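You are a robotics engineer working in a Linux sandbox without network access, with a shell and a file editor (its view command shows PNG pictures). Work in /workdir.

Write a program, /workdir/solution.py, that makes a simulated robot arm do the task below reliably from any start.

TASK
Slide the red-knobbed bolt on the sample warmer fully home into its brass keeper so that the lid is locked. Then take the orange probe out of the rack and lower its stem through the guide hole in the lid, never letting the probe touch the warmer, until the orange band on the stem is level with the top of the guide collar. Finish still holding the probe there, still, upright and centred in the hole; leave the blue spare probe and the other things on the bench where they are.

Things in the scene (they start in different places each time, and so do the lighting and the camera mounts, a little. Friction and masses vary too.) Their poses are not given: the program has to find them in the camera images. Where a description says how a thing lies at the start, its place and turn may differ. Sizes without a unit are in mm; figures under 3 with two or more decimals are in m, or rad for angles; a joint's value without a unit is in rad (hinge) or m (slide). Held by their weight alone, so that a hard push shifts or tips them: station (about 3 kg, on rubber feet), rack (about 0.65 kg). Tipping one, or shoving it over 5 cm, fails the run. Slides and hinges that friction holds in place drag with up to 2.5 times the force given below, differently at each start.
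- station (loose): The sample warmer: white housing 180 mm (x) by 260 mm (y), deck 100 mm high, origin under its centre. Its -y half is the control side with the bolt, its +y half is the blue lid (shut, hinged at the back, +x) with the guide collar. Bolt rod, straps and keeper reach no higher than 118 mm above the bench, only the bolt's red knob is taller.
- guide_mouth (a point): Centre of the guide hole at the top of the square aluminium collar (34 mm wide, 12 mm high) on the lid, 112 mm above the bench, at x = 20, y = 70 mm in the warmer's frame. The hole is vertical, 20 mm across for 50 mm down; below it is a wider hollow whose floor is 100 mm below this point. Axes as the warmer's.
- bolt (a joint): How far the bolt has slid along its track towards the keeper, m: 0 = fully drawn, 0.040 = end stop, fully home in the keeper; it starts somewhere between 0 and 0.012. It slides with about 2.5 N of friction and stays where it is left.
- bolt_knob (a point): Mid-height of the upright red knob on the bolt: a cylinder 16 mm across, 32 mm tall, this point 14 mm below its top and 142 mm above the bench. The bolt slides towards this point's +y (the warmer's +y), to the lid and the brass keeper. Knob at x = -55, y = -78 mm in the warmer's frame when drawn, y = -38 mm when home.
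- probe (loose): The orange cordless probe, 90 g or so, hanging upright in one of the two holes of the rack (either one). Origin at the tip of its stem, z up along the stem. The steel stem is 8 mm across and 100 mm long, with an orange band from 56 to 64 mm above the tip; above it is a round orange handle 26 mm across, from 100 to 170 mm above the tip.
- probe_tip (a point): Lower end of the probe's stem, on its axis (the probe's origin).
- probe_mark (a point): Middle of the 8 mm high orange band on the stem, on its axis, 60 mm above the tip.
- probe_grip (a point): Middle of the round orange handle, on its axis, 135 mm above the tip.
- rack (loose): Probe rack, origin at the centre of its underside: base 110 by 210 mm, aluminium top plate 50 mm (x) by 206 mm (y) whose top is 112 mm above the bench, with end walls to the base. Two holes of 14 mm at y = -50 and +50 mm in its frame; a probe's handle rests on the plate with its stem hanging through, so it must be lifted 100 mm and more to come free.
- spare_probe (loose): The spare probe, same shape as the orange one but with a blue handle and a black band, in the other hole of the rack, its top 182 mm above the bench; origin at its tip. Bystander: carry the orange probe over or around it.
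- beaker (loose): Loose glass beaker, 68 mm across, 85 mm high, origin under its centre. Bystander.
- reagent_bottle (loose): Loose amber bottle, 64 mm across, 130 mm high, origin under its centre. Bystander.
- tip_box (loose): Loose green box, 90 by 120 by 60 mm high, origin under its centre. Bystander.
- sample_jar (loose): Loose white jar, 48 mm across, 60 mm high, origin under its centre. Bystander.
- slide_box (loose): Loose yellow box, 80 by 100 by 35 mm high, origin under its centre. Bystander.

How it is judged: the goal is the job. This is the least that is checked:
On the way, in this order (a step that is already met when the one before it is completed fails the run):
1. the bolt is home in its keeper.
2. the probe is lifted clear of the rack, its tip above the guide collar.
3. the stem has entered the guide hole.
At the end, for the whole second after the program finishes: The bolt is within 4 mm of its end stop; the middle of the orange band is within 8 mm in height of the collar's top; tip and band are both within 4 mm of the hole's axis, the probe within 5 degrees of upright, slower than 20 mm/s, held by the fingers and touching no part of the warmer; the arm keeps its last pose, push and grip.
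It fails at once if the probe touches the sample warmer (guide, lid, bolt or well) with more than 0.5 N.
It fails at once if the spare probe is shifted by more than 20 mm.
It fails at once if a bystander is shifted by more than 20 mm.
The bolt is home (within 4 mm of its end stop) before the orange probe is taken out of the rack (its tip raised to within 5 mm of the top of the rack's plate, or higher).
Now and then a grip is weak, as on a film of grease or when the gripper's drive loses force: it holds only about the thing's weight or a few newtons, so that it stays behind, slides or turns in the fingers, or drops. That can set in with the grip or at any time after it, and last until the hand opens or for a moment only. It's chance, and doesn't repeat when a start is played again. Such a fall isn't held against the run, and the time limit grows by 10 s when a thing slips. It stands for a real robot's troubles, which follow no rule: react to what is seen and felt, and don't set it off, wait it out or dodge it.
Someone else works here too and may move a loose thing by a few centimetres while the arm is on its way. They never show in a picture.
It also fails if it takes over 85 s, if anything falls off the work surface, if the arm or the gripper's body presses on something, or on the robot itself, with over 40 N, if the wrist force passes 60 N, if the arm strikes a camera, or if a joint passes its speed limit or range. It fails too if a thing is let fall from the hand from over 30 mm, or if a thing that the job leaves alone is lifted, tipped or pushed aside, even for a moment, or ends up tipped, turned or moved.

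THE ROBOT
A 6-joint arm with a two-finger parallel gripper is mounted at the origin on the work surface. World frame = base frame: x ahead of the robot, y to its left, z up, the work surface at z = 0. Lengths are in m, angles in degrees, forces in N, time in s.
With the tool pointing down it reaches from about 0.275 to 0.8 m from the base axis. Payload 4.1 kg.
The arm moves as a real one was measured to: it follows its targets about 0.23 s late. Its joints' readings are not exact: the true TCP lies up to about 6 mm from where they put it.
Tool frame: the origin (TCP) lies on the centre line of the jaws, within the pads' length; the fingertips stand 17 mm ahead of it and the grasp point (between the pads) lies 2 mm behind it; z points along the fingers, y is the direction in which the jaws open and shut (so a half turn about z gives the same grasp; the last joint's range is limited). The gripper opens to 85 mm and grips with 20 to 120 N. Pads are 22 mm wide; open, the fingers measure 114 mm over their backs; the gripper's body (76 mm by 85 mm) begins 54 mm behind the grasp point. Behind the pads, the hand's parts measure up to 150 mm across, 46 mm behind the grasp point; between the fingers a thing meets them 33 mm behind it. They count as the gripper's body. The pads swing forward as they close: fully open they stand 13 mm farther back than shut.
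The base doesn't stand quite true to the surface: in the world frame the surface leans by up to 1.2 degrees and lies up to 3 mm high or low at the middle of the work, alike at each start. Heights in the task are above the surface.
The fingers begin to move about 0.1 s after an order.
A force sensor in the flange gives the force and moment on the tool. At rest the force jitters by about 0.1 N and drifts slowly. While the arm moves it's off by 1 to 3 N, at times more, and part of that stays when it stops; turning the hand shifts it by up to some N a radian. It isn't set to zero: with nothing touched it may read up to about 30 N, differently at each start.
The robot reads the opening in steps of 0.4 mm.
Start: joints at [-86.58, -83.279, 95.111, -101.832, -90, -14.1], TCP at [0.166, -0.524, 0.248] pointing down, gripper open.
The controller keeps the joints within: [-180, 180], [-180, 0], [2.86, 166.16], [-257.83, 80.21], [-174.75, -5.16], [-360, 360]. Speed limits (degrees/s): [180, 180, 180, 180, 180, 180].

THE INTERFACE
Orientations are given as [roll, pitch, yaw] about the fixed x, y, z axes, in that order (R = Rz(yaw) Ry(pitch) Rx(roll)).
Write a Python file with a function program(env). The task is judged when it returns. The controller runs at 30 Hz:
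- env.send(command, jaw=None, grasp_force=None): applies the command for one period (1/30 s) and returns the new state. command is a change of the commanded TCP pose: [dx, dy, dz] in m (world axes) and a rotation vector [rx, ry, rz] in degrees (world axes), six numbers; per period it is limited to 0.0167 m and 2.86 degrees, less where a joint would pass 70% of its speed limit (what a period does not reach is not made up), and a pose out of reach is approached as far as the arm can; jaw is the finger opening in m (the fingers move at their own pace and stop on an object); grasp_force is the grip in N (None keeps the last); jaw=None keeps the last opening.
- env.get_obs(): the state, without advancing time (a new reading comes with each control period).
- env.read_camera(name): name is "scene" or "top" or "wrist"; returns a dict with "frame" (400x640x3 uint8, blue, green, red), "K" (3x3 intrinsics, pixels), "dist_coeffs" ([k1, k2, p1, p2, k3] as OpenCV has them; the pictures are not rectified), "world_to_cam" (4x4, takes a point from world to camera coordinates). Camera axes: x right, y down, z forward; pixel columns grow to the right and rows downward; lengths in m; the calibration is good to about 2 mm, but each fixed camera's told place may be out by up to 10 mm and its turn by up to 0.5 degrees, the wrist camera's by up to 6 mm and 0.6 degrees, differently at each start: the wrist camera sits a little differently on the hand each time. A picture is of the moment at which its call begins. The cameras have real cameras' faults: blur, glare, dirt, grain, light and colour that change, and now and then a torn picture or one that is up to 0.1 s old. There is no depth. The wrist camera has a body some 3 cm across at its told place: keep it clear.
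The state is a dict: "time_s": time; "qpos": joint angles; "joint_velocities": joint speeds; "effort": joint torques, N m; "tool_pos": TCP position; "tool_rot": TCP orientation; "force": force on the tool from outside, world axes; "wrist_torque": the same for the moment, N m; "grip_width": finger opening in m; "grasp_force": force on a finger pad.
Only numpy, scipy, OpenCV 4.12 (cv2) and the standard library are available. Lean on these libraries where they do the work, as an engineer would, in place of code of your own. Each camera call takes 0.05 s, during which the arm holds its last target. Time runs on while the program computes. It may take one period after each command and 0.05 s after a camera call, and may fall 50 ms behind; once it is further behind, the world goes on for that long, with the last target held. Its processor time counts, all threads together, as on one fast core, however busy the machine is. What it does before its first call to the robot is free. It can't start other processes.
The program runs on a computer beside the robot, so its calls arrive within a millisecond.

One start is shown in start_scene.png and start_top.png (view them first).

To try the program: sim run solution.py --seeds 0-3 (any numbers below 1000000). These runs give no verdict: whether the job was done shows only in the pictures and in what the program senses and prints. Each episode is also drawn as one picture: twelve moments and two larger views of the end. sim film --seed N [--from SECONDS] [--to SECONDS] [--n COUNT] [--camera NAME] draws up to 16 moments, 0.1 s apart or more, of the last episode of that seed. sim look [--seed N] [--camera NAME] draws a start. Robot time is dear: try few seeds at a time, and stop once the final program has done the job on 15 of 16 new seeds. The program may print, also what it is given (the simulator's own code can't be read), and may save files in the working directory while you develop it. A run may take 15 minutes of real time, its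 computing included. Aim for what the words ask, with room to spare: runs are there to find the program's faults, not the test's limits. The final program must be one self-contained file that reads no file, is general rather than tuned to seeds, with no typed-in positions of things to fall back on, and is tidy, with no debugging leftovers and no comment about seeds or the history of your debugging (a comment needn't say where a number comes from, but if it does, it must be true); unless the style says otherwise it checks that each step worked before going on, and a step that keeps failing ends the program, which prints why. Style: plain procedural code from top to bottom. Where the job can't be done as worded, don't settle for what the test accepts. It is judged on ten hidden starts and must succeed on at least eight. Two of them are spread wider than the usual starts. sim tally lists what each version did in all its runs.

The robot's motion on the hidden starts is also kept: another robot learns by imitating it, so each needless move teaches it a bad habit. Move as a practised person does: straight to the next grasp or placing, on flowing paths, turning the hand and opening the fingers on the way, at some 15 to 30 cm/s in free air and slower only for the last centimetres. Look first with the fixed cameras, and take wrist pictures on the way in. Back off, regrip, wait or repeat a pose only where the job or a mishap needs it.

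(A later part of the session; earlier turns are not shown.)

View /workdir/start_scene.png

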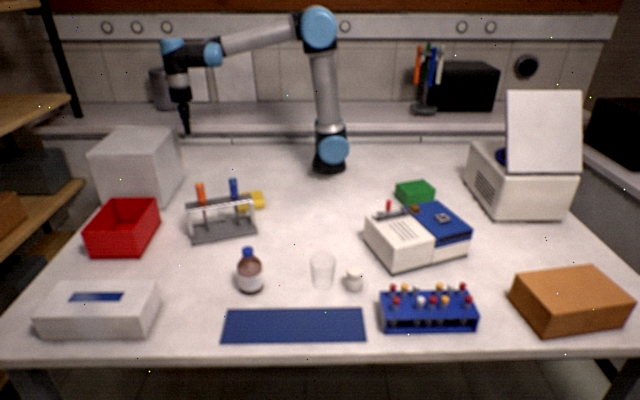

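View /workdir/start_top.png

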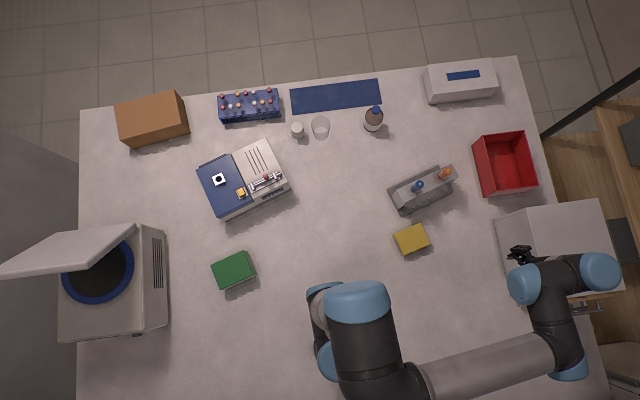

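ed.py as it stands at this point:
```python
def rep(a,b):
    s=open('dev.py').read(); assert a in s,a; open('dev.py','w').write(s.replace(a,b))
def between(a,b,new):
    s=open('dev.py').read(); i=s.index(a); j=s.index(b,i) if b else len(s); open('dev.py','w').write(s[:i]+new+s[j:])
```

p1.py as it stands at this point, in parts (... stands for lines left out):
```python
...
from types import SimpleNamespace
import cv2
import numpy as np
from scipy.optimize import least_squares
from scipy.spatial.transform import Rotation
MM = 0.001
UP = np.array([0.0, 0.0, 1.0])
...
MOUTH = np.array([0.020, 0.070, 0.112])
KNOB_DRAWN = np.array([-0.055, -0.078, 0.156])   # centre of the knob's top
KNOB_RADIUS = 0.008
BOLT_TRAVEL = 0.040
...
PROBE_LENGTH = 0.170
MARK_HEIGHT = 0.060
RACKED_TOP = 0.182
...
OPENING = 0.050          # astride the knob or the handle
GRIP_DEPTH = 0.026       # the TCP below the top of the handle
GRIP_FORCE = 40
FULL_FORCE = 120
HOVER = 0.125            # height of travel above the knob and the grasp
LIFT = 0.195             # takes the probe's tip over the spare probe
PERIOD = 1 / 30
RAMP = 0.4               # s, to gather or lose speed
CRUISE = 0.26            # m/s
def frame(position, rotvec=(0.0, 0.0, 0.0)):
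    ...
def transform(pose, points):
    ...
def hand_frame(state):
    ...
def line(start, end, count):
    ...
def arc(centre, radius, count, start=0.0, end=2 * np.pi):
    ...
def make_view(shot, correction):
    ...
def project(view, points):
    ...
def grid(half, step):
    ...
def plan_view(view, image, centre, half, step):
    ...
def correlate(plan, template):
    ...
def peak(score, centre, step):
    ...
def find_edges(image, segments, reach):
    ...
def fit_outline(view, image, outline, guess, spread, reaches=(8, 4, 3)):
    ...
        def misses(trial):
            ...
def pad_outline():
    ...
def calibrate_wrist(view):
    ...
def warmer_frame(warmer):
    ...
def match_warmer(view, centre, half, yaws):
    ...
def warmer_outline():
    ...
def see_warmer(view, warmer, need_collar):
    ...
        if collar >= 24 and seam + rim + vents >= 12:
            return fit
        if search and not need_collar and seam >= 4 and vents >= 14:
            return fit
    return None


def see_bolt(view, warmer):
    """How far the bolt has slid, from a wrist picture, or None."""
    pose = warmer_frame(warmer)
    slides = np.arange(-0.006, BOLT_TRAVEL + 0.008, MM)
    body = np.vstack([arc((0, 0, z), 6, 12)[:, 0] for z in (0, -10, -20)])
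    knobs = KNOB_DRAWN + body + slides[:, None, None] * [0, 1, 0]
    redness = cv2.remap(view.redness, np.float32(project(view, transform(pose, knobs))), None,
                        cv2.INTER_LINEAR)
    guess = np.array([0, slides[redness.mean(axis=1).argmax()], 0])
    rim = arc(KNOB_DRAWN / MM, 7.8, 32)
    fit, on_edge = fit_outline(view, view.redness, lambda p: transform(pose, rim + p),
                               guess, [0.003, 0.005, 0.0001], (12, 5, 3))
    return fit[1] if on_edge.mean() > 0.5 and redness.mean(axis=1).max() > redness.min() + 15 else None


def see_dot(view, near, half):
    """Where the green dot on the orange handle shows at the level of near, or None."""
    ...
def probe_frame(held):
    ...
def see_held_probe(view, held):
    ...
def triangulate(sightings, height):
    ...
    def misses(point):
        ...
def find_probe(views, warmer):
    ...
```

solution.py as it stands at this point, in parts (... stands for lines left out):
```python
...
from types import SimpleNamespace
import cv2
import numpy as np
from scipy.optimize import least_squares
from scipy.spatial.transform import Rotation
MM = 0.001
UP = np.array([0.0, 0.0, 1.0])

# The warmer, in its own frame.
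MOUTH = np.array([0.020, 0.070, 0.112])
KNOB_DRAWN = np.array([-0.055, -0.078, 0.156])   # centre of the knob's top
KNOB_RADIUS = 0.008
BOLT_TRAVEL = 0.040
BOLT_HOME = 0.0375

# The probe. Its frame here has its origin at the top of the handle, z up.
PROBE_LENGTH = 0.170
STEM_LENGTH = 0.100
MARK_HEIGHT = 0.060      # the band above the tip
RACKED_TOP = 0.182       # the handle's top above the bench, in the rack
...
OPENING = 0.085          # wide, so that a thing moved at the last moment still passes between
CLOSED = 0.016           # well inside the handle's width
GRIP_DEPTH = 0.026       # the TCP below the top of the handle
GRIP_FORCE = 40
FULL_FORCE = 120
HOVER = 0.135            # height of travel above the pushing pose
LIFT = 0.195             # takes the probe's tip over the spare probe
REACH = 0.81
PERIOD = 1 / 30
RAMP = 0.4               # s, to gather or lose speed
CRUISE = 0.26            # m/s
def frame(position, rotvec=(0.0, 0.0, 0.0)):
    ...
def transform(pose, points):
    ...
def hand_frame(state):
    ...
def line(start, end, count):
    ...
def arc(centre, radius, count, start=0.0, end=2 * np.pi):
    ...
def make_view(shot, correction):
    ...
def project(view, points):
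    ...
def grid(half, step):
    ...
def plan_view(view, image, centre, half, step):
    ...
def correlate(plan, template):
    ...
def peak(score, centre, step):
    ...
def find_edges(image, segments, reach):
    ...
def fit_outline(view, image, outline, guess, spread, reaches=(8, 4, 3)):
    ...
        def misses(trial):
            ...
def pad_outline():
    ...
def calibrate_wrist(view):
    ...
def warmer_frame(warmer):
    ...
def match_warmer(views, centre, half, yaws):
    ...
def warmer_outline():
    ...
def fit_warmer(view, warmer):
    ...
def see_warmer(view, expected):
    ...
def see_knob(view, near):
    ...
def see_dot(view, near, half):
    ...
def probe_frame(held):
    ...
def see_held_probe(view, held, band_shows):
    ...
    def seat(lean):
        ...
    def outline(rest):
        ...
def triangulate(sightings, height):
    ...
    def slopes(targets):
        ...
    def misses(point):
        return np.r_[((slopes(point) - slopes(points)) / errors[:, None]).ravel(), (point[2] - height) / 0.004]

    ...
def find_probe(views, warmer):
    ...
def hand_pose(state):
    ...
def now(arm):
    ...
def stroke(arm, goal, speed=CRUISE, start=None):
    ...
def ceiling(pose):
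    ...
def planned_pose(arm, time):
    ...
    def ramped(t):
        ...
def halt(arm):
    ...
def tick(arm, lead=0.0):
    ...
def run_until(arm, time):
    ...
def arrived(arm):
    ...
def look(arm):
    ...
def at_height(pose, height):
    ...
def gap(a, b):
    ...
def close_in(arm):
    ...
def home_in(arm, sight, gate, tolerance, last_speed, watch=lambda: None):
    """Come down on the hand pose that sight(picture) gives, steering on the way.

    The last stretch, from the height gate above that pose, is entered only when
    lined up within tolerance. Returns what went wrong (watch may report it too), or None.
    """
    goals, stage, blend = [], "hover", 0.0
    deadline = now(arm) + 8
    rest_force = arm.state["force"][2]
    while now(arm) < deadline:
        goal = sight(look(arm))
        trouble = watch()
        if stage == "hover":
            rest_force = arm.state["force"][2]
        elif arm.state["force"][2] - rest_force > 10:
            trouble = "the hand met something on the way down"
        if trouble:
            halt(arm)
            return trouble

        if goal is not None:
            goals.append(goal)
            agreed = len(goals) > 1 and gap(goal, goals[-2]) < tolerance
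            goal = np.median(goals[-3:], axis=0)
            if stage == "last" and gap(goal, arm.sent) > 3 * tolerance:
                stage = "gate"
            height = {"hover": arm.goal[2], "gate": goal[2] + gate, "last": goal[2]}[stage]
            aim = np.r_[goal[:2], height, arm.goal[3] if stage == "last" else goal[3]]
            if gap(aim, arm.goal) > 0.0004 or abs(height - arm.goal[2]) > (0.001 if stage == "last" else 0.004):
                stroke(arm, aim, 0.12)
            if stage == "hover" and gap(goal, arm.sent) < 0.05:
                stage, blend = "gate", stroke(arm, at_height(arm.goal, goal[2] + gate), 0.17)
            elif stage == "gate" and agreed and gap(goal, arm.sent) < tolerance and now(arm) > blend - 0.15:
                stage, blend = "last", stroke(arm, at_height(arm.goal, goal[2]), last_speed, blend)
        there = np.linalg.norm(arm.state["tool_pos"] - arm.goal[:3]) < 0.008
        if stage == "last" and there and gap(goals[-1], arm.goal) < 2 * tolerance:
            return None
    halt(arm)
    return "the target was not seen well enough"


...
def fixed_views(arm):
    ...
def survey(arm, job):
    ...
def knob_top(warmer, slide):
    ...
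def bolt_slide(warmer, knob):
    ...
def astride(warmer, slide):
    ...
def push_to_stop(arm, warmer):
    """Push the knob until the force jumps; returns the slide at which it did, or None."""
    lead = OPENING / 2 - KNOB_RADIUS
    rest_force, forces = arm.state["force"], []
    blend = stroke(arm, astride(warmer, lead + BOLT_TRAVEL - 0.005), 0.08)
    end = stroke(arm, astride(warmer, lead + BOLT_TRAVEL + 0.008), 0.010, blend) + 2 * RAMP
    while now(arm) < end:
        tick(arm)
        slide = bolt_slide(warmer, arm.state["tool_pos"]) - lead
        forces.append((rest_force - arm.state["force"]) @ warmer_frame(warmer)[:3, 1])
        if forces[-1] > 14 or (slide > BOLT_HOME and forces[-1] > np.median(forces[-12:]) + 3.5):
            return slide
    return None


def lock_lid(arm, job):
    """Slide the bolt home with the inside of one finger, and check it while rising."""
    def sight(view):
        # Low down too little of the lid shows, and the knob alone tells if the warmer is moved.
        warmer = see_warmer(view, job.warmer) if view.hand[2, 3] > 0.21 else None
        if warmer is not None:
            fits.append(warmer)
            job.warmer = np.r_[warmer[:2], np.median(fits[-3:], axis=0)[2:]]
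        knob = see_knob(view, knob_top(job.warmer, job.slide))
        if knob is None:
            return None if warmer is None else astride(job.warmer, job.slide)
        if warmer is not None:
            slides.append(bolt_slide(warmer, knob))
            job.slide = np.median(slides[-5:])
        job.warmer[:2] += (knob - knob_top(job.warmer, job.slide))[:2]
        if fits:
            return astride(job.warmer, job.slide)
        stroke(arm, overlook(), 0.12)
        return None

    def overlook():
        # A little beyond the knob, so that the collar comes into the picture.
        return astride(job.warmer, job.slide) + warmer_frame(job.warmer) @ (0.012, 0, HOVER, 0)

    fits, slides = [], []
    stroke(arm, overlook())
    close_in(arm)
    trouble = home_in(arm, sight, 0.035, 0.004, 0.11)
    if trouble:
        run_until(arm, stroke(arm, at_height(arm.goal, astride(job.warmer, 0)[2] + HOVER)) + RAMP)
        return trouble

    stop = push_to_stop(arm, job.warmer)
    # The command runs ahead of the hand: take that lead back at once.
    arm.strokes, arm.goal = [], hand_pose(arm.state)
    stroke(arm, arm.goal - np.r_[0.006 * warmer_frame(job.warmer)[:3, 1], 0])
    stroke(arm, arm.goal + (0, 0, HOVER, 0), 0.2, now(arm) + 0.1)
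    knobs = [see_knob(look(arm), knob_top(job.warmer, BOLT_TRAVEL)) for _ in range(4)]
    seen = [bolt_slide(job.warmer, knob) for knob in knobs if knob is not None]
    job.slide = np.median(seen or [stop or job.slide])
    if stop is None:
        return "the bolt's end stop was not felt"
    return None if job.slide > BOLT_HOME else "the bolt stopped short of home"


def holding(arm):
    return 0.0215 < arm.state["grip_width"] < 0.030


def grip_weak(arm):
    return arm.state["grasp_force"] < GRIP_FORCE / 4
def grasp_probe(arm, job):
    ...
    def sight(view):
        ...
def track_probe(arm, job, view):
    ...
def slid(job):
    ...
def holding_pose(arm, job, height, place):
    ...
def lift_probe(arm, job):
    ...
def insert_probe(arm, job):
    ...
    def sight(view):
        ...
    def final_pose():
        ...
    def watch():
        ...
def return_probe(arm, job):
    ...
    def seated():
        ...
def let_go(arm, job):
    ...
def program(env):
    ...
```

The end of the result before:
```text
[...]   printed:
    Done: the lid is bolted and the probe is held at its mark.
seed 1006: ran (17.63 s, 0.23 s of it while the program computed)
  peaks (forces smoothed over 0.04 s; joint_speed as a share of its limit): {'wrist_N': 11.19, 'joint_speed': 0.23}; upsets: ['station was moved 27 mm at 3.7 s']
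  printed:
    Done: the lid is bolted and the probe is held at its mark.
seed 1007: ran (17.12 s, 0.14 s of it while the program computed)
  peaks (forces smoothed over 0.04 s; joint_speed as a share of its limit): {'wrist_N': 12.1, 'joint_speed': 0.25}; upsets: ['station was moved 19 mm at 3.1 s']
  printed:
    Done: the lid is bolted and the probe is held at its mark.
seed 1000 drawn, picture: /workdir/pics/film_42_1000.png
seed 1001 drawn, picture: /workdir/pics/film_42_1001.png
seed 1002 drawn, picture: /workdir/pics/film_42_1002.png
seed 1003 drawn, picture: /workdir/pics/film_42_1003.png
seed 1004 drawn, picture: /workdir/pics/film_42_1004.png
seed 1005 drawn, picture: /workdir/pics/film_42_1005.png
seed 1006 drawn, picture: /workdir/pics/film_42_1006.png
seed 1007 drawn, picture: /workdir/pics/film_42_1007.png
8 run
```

```bash
cd /workdir; sim run solution.py --seeds 1008-1015 | cut -c1-220 | grep -v drawn; python3 -c "
import cv2,glob,numpy as np
F=[cv2.imread(glob.glob(f'pics/film_*_{s}.png')[0]) for s in range(1000,1016)]
for n,f in(('m.png',[a[820:1060,200:600] for a in F]),('m2.png',[a[750:1010,720:1120] for a in F])):
  cv2.imwrite(n,np.vstack([np.hstack(f[i:i+4]) for i in range(0,16,4)]))"; sim tally
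```

View /workdir/m.png

View /workdir/m2.png

```text
seed 1008: ran (23.24 s, 0.09 s of it while the program computed)
  peaks (forces smoothed over 0.04 s; joint_speed as a share of its limit): {'wrist_N': 9.37, 'joint_speed': 0.21}; upsets: ['station was moved 19 mm at 3.8 s']
  printed:
    Trouble: the bolt's end stop was not felt.
    Done: the lid is bolted and the probe is held at its mark.
seed 1009: ran (18.33 s, 0.08 s of it while the program computed)
  peaks (forces smoothed over 0.04 s; joint_speed as a share of its limit): {'wrist_N': 14.16, 'joint_speed': 0.25}; upsets: ['station was moved 32 mm at 3.8 s']
  printed:
    Done: the lid is bolted and the probe is held at its mark.
seed 1010: ran (16.21 s, 0.09 s of it while the program computed)
  peaks (forces smoothed over 0.04 s; joint_speed as a share of its limit): {'wrist_N': 10.24, 'joint_speed': 0.22}
  printed:
    Done: the lid is bolted and the probe is held at its mark.
seed 1011: ran (20.18 s, 0.15 s of it while the program computed)
  peaks (forces smoothed over 0.04 s; joint_speed as a share of its limit): {'wrist_N': 17.18, 'joint_speed': 0.24}; upsets: ['station was moved 32 mm at 4.2 s']
  printed:
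    Done: the lid is bolted and the probe is held at its mark.
seed 1012: ran (16.39 s, 0.11 s of it while the program computed)
  peaks (forces smoothed over 0.04 s; joint_speed as a share of its limit): {'wrist_N': 11.28, 'joint_speed': 0.18}
  printed:
    Done: the lid is bolted and the probe is held at its mark.
seed 1013: ran (17.37 s, 0.14 s of it while the program computed)
  peaks (forces smoothed over 0.04 s; joint_speed as a share of its limit): {'wrist_N': 11.46, 'joint_speed': 0.19}; upsets: ['station was moved 30 mm at 3.8 s']
  printed:
    Done: the lid is bolted and the probe is held at its mark.
seed 1014: ran (18.22 s, 0.09 s of it while the program computed)
  peaks (forces smoothed over 0.04 s; joint_speed as a share of its limit): {'wrist_N': 10.0, 'joint_speed': 0.22}
  printed:
    Done: the lid is bolted and the probe is held at its mark.
seed 1015: ran (18.52 s, 0.27 s of it while the program computed)
  peaks (forces smoothed over 0.04 s; joint_speed as a share of its limit): {'wrist_N': 11.72, 'joint_speed': 0.23}; upsets: ['station was moved 29 mm at 3.9 s']
  printed:
    Done: the lid is bolted and the probe is held at its mark.
8 run
version 1, grab.py: 2 runs, on seeds 0-1; peak wrist force 0 N, highest fall 0 mm, largest shift of a thing to be left alone 0 mm
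version 2, t.py: 1 runs, on seeds 0; peak wrist force 1 N, highest fall 0 mm, largest shift of a thing to be left alone 0 mm
version 3, grab.py: 10 runs, on seeds 6,9,11,13,17,22,26,32,36,39; peak wrist force 0 N, highest fall 0 mm, largest shift of a thing to be left alone 0 mm
version 4, t.py: 1 runs, on seeds 1; peak wrist force 6 N, highest fall 0 mm, largest shift of a thing to be left alone 0 mm
version 5, t.py: 4 runs, on seeds 2-5; peak wrist force 66 N, highest fall 0 mm, largest shift of a thing to be left alone 0 mm
version 6, t.py: 4 runs, on seeds 2-3,6-7; peak wrist force 12 N, highest fall 0 mm, largest shift of a thing to be left alone 0 mm
version 7, t.py: 8 runs, on seeds 9,11,13,22,26,35-36,39; peak wrist force 14 N, highest fall 0 mm, largest shift of a thing to be left alone 0 mm
version 8, t.py: 2 runs, on seeds 17,29; peak wrist force 15 N, highest fall 2 mm, largest shift of a thing to be left alone 0 mm
version 9, t.py: 2 runs, on seeds 17,29; peak wrist force 12 N, highest fall 0 mm, largest shift of a thing to be left alone 0 mm
version 10, solution.py as it stands: 16 runs, on seeds 1000-1015; peak wrist force 17 N, highest fall 0 mm, largest shift of a thing to be left alone 0 mm
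```

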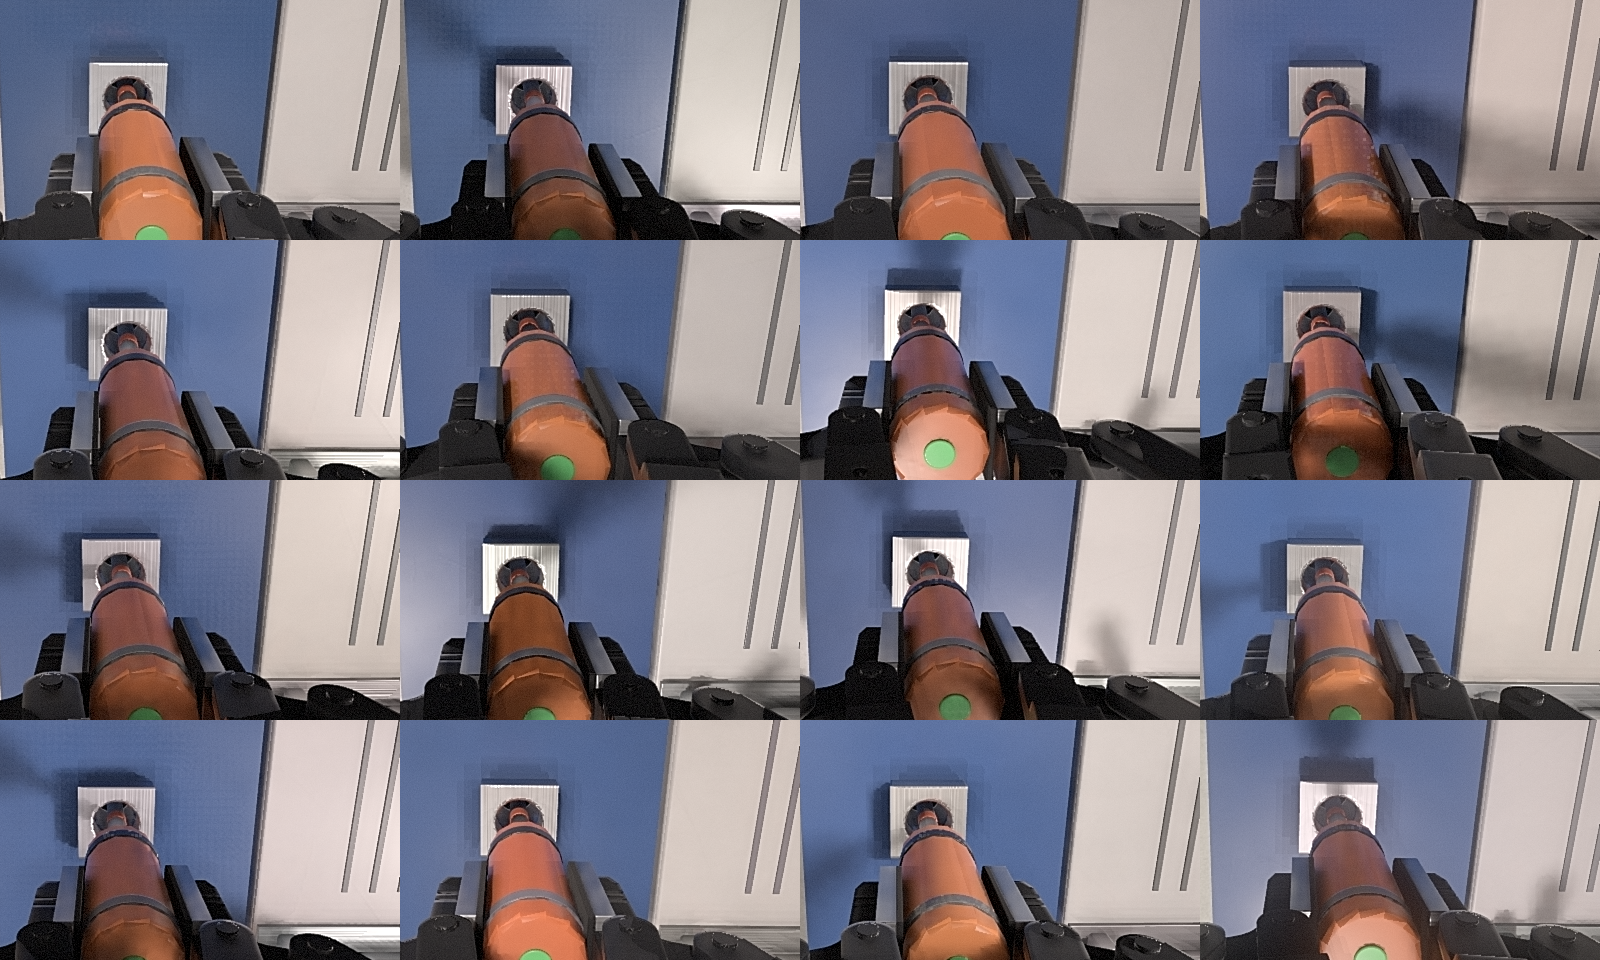

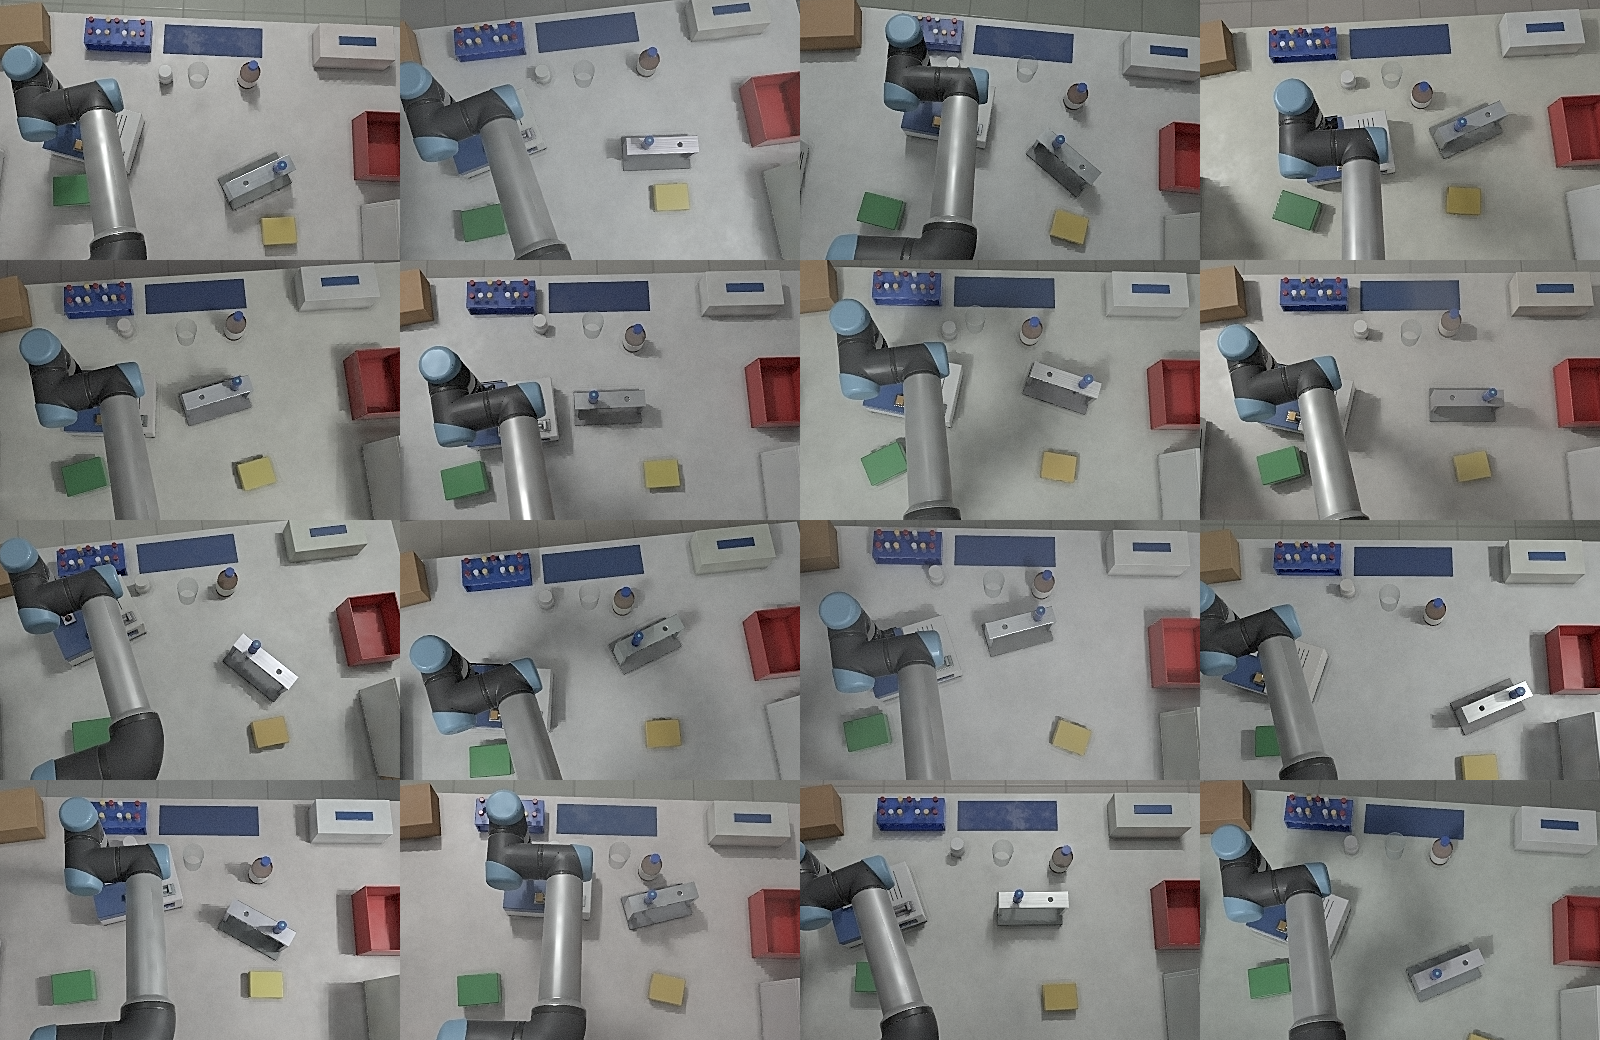

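```bash
cd /workdir; p=$(sim film --seed 1008 --from 3.4 --to 14.65 --n 16 --camera wrist | grep -o '/workdir.*png'); cp $p m.png
```

View /workdir/m.png

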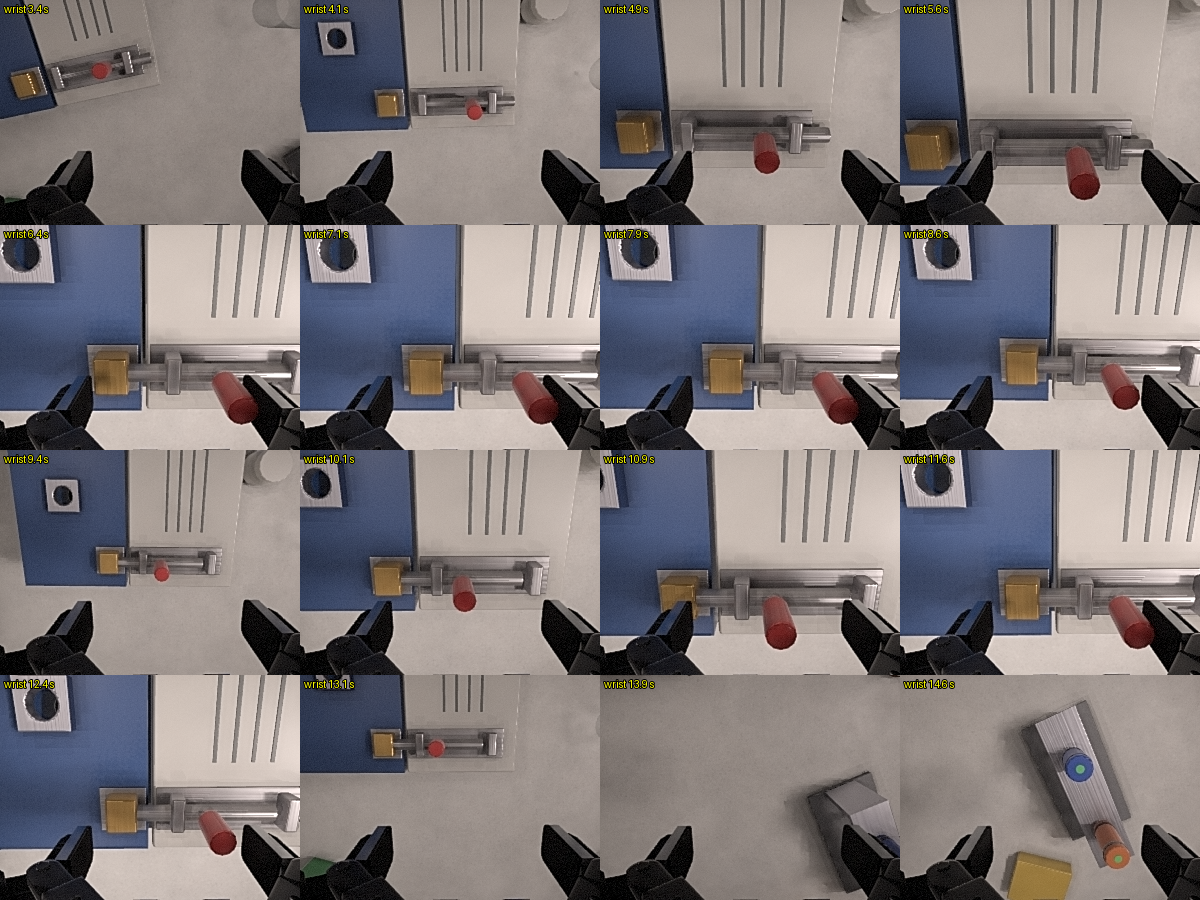

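```bash
cd /workdir; python3 - <<'E'
from ed import *
rep("BOLT_HOME = 0.0375","BOLT_HOME = 0.038")
rep("BOLT_TRAVEL + 0.008), 0.010, blend) + 2 * RAMP","BOLT_TRAVEL + 0.004), 0.010, blend) + 1.5 * RAMP")
rep("[-12:]) + 3.5","[-12:]) + 2")
rep('''returns the slide at which it did, or None."""''','''returns the slide at which it did, or None.

    The warmer itself slides at little more than the bolt's drag, so the push ends just past the stop.
    """''')
between("    knobs = [see_knob(look","def holding(arm)",'''    seen = see_bolt(arm, job, 4 if stop else 7)
    print('DBG bolt',now(arm),len(fits),job.warmer,stop,seen)
    if not (seen or stop):
        return "the bolt was neither felt nor seen to be home"
    job.slide = seen or stop
    return None if job.slide > BOLT_HOME else "the bolt stopped short of home"


''')
rep("def lock_lid",'''def see_bolt(arm, job, pictures):
    """The bolt's slide, from the wrist pictures that show both the knob and the lid, or None."""
    slides = []
    for _ in range(pictures):
        view = look(arm)
        warmer = see_warmer(view, job.warmer)
        knob = None if warmer is None else see_knob(view, knob_top(warmer, BOLT_TRAVEL))
        if knob is not None:
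            slides.append(bolt_slide(warmer, knob))
    print('DBG slides',np.array(slides))
    return np.median(slides) if len(slides) >= 3 else None


def lock_lid''')
rep('''        return np.r_[((slopes(point) - slopes(points)) / errors[:, None]).ravel(), (point[2] - height) / 0.004]''','''        angles = (slopes(point) - slopes(points)) / errors[:, None]
        return np.r_[angles.ravel(), (point[2] - height) / 0.004]''')
rep('''            if gap(aim, arm.goal) > 0.0004 or abs(height - arm.goal[2]) > (0.001 if stage == "last" else 0.004):''','''            slack = 0.001 if stage == "last" else 0.004
            if gap(aim, arm.goal) > 0.0004 or abs(height - arm.goal[2]) > slack:''')
E
cat > t3.py <<'E'
from dev import *
import pickle,u,glob
for f in sorted(glob.glob('d/x*')):
  st,im=pickle.load(open(f.replace('d/x','d/r'),'rb'))
  v=make_view(im[2],np.eye(4));v.hand=hand_frame(im[2]['obs']);C=calibrate_wrist(v)
  w0=match_warmer([make_view(i,np.eye(4)) for i in im[:2]],np.array([.4,0,0]),.6,np.radians(range(-72,73,6)));w0=see_warmer(make_view(im[-10],C),w0)
  t=np.array([i['obs']['time_s'] for i in im]);k=4+np.argmax(np.diff(t[3:])>1);o=[]
  for i in im[k:k+4]:
    v=make_view(i,C);w=see_warmer(v,w0);n=None if w is None else see_knob(v,knob_top(w,.04));o.append(np.nan if n is None else bolt_slide(w,n))
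  print(f,np.array(o))
E
python3 t3.py; cp dev.py t.py; sim run t.py --seeds 1008,1011 | cut -c1-220
```

```text
d/x02456280.pkl [0.0405 0.0407 0.0407 0.0409]
d/x16990328.pkl [0.0403 0.0402 0.0403 0.0406]
d/x17614376.pkl [0.0406 0.0404 0.0408 0.0412]
d/x24942696.pkl [0.0404 0.0404 0.0406 0.0408]
d/x28669869.pkl [0.0404 0.0403 0.0405 0.0407]
d/x29672479.pkl [nan nan nan nan]
d/x30653220.pkl [0.0406 0.0407 0.041  0.0408]
d/x33530006.pkl [0.0404 0.0404 0.0406 0.0408]
d/x35649006.pkl [0.0402 0.0405 0.0406    nan]
d/x45003333.pkl [0.0401    nan 0.0403 0.0406]
d/x47017946.pkl [0.0405 0.0407 0.0408 0.0411]
d/x49273651.pkl [0.0406 0.0406 0.0406 0.0409]
d/x72206737.pkl [nan nan nan nan]
d/x77349244.pkl [nan nan nan nan]
seed 1008: ran (18.64 s, 0.33 s of it while the program computed)
  peaks (forces smoothed over 0.04 s; joint_speed as a share of its limit): {'wrist_N': 8.55, 'joint_speed': 0.21}; upsets: ['station was moved 19 mm at 3.7 s']
  printed:
    DBG push 0.04044390369209852 [5.5 5.9 6.  5.3 5.1 5.2 5.4 5.4 5.2 5.4 5.5 4.8 5.  8. ]
    DBG slides []
    DBG bolt 7.6917 3 [0.6599 0.1942 0.0051 0.3491 0.001  0.0001] 0.04044390369209852 None
    DBG grasp 11.7917 10 [ 0.4116 -0.3313  0.1826] [0.0001 0.     0.0263 0.     0.    ] 39.22544717788696
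    DBG held 13.14 [ 0.0001 -0.0003  0.0257  0.0022 -0.0038] [ 0.4312 -0.2861  0.3411] 8.135979026556015 0.025675
    DBG held 13.29 [ 0.0001 -0.0002  0.0211  0.0022 -0.0008] [ 0.4449 -0.2525  0.3483] 117.55190849304199 0.0237
    DBG held 13.44 [ 0.0001 -0.0002  0.0211  0.0016 -0.0011] [ 0.4593 -0.2172  0.3506] 117.55583167076111 0.0237
    DBG held 13.59 [ 0.0001 -0.0003  0.0211  0.0009  0.0002] [ 0.4739 -0.1813  0.3512] 117.55709052085876 0.0237
    DBG held 13.74 [ 0.0001 -0.0002  0.0211  0.0017 -0.    ] [ 0.4885 -0.1453  0.3514] 117.5579023361206 0.0237
    DBG held 13.89 [ 0.0001 -0.0002  0.0212  0.0029 -0.0002] [ 0.5031 -0.1093  0.3515] 117.55844593048096 0.0237
    DBG held 14.04 [ 0.0001 -0.0002  0.0211  0.0031 -0.0003] [ 0.5178 -0.0733  0.3515] 117.5589644908905 0.0237
    DBG held 14.19 [ 0.0001 -0.0003  0.0211  0.0031 -0.001 ] [ 0.5325 -0.0372  0.3516] 117.56099939346313 0.0237
    DBG held 14.34 [ 0.0001 -0.0003  0.0213  0.0034 -0.0005] [ 0.5471 -0.0012  0.3516] 117.56056308746338 0.0237
    DBG held 14.49 [ 0.0001 -0.0003  0.0211  0.0047 -0.0002] [0.5618 0.0349 0.3517] 117.56185054779053 0.0237
    DBG held 14.64 [ 0.0001 -0.0003  0.0211  0.003  -0.0009] [0.5765 0.071  0.3518] 117.56253361701965 0.0237
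    DBG held 14.79 [ 0.0001 -0.0003  0.0212  0.0033 -0.0004] [0.5912 0.1071 0.3518] 117.56443619728088 0.0237
    DBG held 14.94 [ 0.0001 -0.0003  0.0211  0.0045 -0.0003] [0.6059 0.1432 0.352 ] 117.56433606147766 0.0237
    DBG held 15.14 [ 0.0001 -0.0002  0.0211  0.0038 -0.0008] [0.6232 0.1863 0.3519] 117.56646394729614 0.0237
    DBG held 15.29 [ 0.0001 -0.0003  0.021   0.0036 -0.001 ] [0.6379 0.2217 0.3521] 117.56991863250732 0.0237
    DBG held 15.44 [ 0.0001 -0.0003  0.021   0.0041 -0.0018] [0.6487 0.2492 0.3493] 117.56785154342651 0.0237
    DBG held 15.59 [ 0.0001 -0.0002  0.021   0.004  -0.0026] [0.6536 0.262  0.3386] 117.56500840187073 0.0237
    DBG held 15.74 [ 0.0001 -0.0003  0.0209  0.0034 -0.0015] [0.6555 0.2665 0.3194] 117.56731510162354 0.0237
    DBG held 15.89 [ 0.0001 -0.0003  0.0211  0.0038 -0.0012] [0.6561 0.2676 0.2986] 117.56854176521301 0.0237
    DBG held 16.04 [ 0.0001 -0.0003  0.0211  0.0033 -0.0012] [0.6563 0.2674 0.2817] 117.57145643234253 0.0237
    DBG held 16.19 [ 0.0001 -0.0003  0.021   0.0031 -0.0013] [0.6563 0.2671 0.2684] 117.5735592842102 0.0237
    DBG held 16.34 [ 0.0001 -0.0003  0.0211  0.0035  0.0001] [0.6564 0.2668 0.2562] 117.57415652275085 0.0237
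    DBG held 16.49 [ 0.0001 -0.0003  0.021   0.0035  0.0002] [0.6564 0.2668 0.2442] 117.57591247558594 0.0237
    DBG held 16.64 [ 0.0001 -0.0003  0.0211  0.004  -0.0019] [0.6564 0.2668 0.2322] 117.57598400115967 0.0237
    DBG held 16.84 [ 0.0001 -0.0003  0.0211  0.0036 -0.0019] [0.6563 0.2667 0.2185] 117.57890939712524 0.0237
    DBG held 17.04 [ 0.0001 -0.0002  0.0211  0.0027 -0.0011] [0.6563 0.2667 0.2102] 117.57867336273193 0.0237
    DBG held 17.19 [ 0.0001 -0.0002  0.0211  0.0041 -0.0002] [0.6562 0.2667 0.2083] 117.57927060127258 0.0237
    DBG held 17.34 [ 0.0001 -0.0002  0.0211  0.0029  0.0001] [0.6562 0.2667 0.2076] 117.57973551750183 0.0237
    DBG final 17.3417 [ 0.0002 -0.      0.0007] [ 0.0001 -0.0002  0.0211  0.0036 -0.0011] [ 0.6626  0.1956  0.0066  0.3422  0.0121 -0.0116] 37
    Done: the lid is bolted and the probe is held at its mark.
seed 1011: ran (20.22 s, 0.45 s of it while the program computed)
  peaks (forces smoothed over 0.04 s; joint_speed as a share of its limit): {'wrist_N': 15.72, 'joint_speed': 0.24}; upsets: ['station was moved 32 mm at 4.2 s']
  printed:
    DBG push 0.04039331350644143 [5.8 6.  6.  6.4 6.5 6.6 6.6 6.9 6.5 6.6 6.7 6.8 6.9 9.6]
    DBG slides []
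    DBG bolt 8.4833 6 [ 0.4912  0.2759  0.0036 -0.277  -0.0002 -0.0013] 0.04039331350644143 None
    DBG grasp 12.95 10 [ 0.3609 -0.3384  0.1844] [-0.0004  0.      0.0253  0.      0.    ] 39.17982280254364
    DBG final 18.9167 [0.     0.0005 0.0001] [-0.0004  0.0001  0.0248 -0.0061 -0.0026] [ 0.4949  0.2743  0.0059 -0.2834  0.0036 -0.0149] 39
    Done: the lid is bolted and the probe is held at its mark.
seed 1008 drawn, picture: /workdir/pics/film_52_1008.png
seed 1011 drawn, picture: /workdir/pics/film_52_1011.png
2 run
```

```bash
cd /workdir; python3 - <<'E'
from ed import *
between("def see_bolt","def lock_lid",'''def see_bolt(view, warmer):
    """The slide of a bolt that is about home, measured against the deck's seam and vents, or None."""
    home = knob_top(warmer, BOLT_TRAVEL)
    knob = see_knob(view, home)
    if knob is None:
        return None
    warmer, on_edge = fit_warmer(view, warmer + np.r_[knob - home, 0, 0, 0])
    seam, vents = on_edge[48:60].sum(), on_edge[-32:].sum()
    return bolt_slide(warmer, knob) if seam >= 3 and vents >= 6 else None


''')
rep('''    seen = see_bolt(arm, job, 4 if stop else 7)
''','''    seen = [see_bolt(look(arm), job.warmer) for _ in range(4)]
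    seen = [slide for slide in seen if slide is not None]
''')
rep("job.slide = seen or stop","job.slide = np.median(seen or [stop])")
E
python3 - <<'E'
s=open('/workdir/t3.py').read()
s=s.replace("w=see_warmer(v,w0);n=None if w is None else see_knob(v,knob_top(w,.04));o.append(np.nan if n is None else bolt_slide(w,n))","o.append(see_bolt(v,w0+[0,-.004,-.002,.01,0,0]) or np.nan)")
s=s.replace("print(f,np.array(o))","print(f,np.array(o),'before push:',[see_bolt(make_view(i,C),w0) for i in im[k-3:k]])")
open('/workdir/t3.py','w').write(s)
E
python3 t3.py
```

```text
d/x02456280.pkl [0.0394 0.0395 0.0397 0.0401] before push: [None, None, None]
d/x16990328.pkl [0.0393 0.0393 0.0394 0.0397] before push: [None, None, None]
d/x17614376.pkl [0.0392 0.0391 0.0395 0.0402] before push: [None, None, None]
d/x24942696.pkl [0.0392 0.0392 0.0396 0.0399] before push: [None, None, None]
d/x28669869.pkl [0.0391 0.039  0.0392 0.0395] before push: [None, None, None]
d/x29672479.pkl [0.0395 0.0395 0.0397    nan] before push: [None, None, None]
d/x30653220.pkl [0.0399 0.0399 0.0401 0.0401] before push: [None, None, None]
d/x33530006.pkl [0.0389 0.0389 0.0392 0.0396] before push: [None, None, None]
d/x35649006.pkl [0.0392 0.0393 0.0396    nan] before push: [None, None, None]
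d/x45003333.pkl [0.0384 0.0388 0.0388 0.0396] before push: [None, None, None]
d/x47017946.pkl [0.0394    nan    nan 0.0402] before push: [None, None, None]
d/x49273651.pkl [0.0391 0.0391 0.0392 0.0397] before push: [None, None, None]
d/x72206737.pkl [nan nan nan nan] before push: [None, None, None]
d/x77349244.pkl [0.0402 0.0402 0.0397    nan] before push: [None, None, None]
```

```bash
cd /workdir; python3 - <<'E'
from ed import *
rep("    if not (seen or stop):\n","    readings = ([np.median(seen)] if seen else []) + ([stop] if stop else [])\n    if not readings:\n")
rep("np.median(seen or [stop])","np.mean(readings)")
E
grep -v DBG dev.py > solution.py; sim run solution.py --seeds 2000-2007 | cut -c1-220 | grep -v drawn
```

```text
seed 2000: ran (17.97 s, 0.12 s of it while the program computed)
  peaks (forces smoothed over 0.04 s; joint_speed as a share of its limit): {'wrist_N': 9.17, 'joint_speed': 0.23}; upsets: ['station was moved 18 mm at 3.6 s']
  printed:
    Done: the lid is bolted and the probe is held at its mark.
seed 2001: ran (16.99 s, 0.19 s of it while the program computed)
  peaks (forces smoothed over 0.04 s; joint_speed as a share of its limit): {'wrist_N': 9.87, 'joint_speed': 0.2}
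  printed:
    Done: the lid is bolted and the probe is held at its mark.
seed 2002: ran (16.97 s, 0.09 s of it while the program computed)
  peaks (forces smoothed over 0.04 s; joint_speed as a share of its limit): {'wrist_N': 11.52, 'joint_speed': 0.24}
  printed:
    Done: the lid is bolted and the probe is held at its mark.
seed 2003: ran (19.01 s, 0.09 s of it while the program computed)
  peaks (forces smoothed over 0.04 s; joint_speed as a share of its limit): {'wrist_N': 8.5, 'joint_speed': 0.22}
  printed:
    Done: the lid is bolted and the probe is held at its mark.
seed 2004: ran (18.09 s, 0.07 s of it while the program computed)
  peaks (forces smoothed over 0.04 s; joint_speed as a share of its limit): {'wrist_N': 10.66, 'joint_speed': 0.23}; upsets: ['station was moved 35 mm at 3.0 s']
  printed:
    Done: the lid is bolted and the probe is held at its mark.
seed 2005: ran (18.62 s, 0.14 s of it while the program computed)
  peaks (forces smoothed over 0.04 s; joint_speed as a share of its limit): {'wrist_N': 9.72, 'joint_speed': 0.22}; upsets: ['station was moved 27 mm at 4.6 s']
  printed:
    Done: the lid is bolted and the probe is held at its mark.
seed 2006: ran (16.81 s, 0.14 s of it while the program computed)
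  peaks (forces smoothed over 0.04 s; joint_speed as a share of its limit): {'wrist_N': 13.02, 'joint_speed': 0.2}; upsets: ['station was moved 24 mm at 3.5 s']
  printed:
    Done: the lid is bolted and the probe is held at its mark.
seed 2007: ran (17.36 s, 0.28 s of it while the program computed)
  peaks (forces smoothed over 0.04 s; joint_speed as a share of its limit): {'wrist_N': 11.16, 'joint_speed': 0.2}; upsets: ['station was moved 34 mm at 3.4 s']
  printed:
    Done: the lid is bolted and the probe is held at its mark.
8 run
```

```bash
cd /workdir; sim run solution.py --seeds 2008-2015 | cut -c1-220 | grep -v drawn; python3 -c "
import cv2,glob,numpy as np
F=[cv2.imread(glob.glob(f'pics/film_*_{s}.png')[0]) for s in range(2000,2016)]
f=[np.hstack([a[850:1030,240:400],cv2.resize(a[750:1010,720:1120],(270,180))]) for a in F]
cv2.imwrite('m.png',np.vstack([np.hstack(f[i:i+4]) for i in range(0,16,4)]))"; sim tally | tail -2; grep -n -i -E "dbg|seed|open\(|pickle" solution.py; sed -n '/^def program/,$p' solution.py
```

View /workdir/m.png

```text
seed 2008: ran (18.24 s, 0.09 s of it while the program computed)
  peaks (forces smoothed over 0.04 s; joint_speed as a share of its limit): {'wrist_N': 12.03, 'joint_speed': 0.22}
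  printed:
    Done: the lid is bolted and the probe is held at its mark.
seed 2009: ran (18.23 s, 0.1 s of it while the program computed)
  peaks (forces smoothed over 0.04 s; joint_speed as a share of its limit): {'wrist_N': 12.49, 'joint_speed': 0.23}; upsets: ['station was moved 31 mm at 3.6 s']
  printed:
    Done: the lid is bolted and the probe is held at its mark.
seed 2010: ran (16.78 s, 0.15 s of it while the program computed)
  peaks (forces smoothed over 0.04 s; joint_speed as a share of its limit): {'wrist_N': 10.51, 'joint_speed': 0.21}
  printed:
    Done: the lid is bolted and the probe is held at its mark.
seed 2011: ran (17.42 s, 0.09 s of it while the program computed)
  peaks (forces smoothed over 0.04 s; joint_speed as a share of its limit): {'wrist_N': 10.71, 'joint_speed': 0.23}; upsets: ['station was moved 30 mm at 4.1 s']
  printed:
    Done: the lid is bolted and the probe is held at its mark.
seed 2012: ran (16.26 s, 0.07 s of it while the program computed)
  peaks (forces smoothed over 0.04 s; joint_speed as a share of its limit): {'wrist_N': 10.72, 'joint_speed': 0.23}
  printed:
    Done: the lid is bolted and the probe is held at its mark.
seed 2013: ran (21.35 s, 0.08 s of it while the program computed)
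  peaks (forces smoothed over 0.04 s; joint_speed as a share of its limit): {'wrist_N': 10.26, 'joint_speed': 0.21}; upsets: ['station was moved 24 mm at 4.0 s']
  printed:
    Trouble: the grip gave way during the lift.
    Done: the lid is bolted and the probe is held at its mark.
seed 2014: ran (18.97 s, 0.08 s of it while the program computed)
  peaks (forces smoothed over 0.04 s; joint_speed as a share of its limit): {'wrist_N': 11.65, 'joint_speed': 0.23}; upsets: ['station was moved 28 mm at 4.3 s']
  printed:
    Done: the lid is bolted and the probe is held at its mark.
seed 2015: ran (19.09 s, 0.09 s of it while the program computed)
  peaks (forces smoothed over 0.04 s; joint_speed as a share of its limit): {'wrist_N': 10.72, 'joint_speed': 0.2}; upsets: ['station was moved 31 mm at 4.3 s']
  printed:
    Done: the lid is bolted and the probe is held at its mark.
8 run
version 11, t.py: 2 runs, on seeds 1008,1011; peak wrist force 16 N, highest fall 0 mm, largest shift of a thing to be left alone 0 mm
version 12, solution.py as it stands: 16 runs, on seeds 2000-2015; peak wrist force 13 N, highest fall 4 mm, largest shift of a thing to be left alone 0 mm
def program(env):
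    state = env.get_obs()
    arm = SimpleNamespace(env=env, state=state, sent=hand_pose(state), goal=hand_pose(state),
                          strokes=[], jaw=OPENING, grip=GRIP_FORCE, correction=None)
    job = SimpleNamespace(warmer=None, slide=0.006, top=None, held=None, seats=[])

    for step in (survey, lock_lid):
        for _ in range(3):
            trouble = step(arm, job)
            if not trouble:
                break
            print(f"Trouble: {trouble}.")
        else:
            print(f"Giving up: {trouble}.")
            return

    for _ in range(4):
        trouble = grasp_probe(arm, job) or lift_probe(arm, job) or insert_probe(arm, job)
        if not trouble:
            print("Done: the lid is bolted and the probe is held at its mark.")
            return
        print(f"Trouble: {trouble}.")
        stuck = let_go(arm, job) if arm.jaw == CLOSED else None
        if stuck:
            print(f"Giving up: {stuck}.")
            return
    print(f"Giving up: {trouble}.")
```

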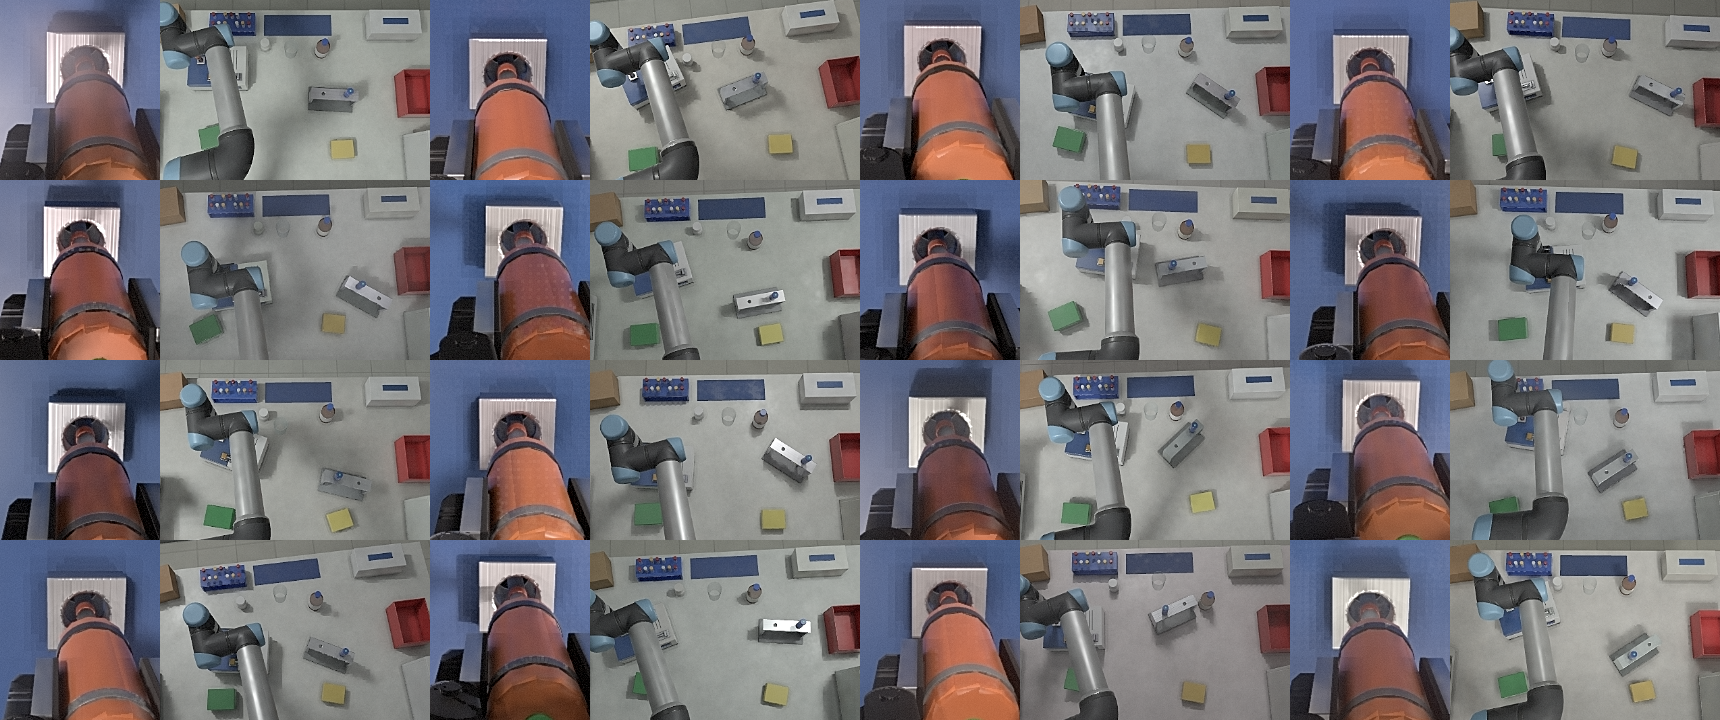

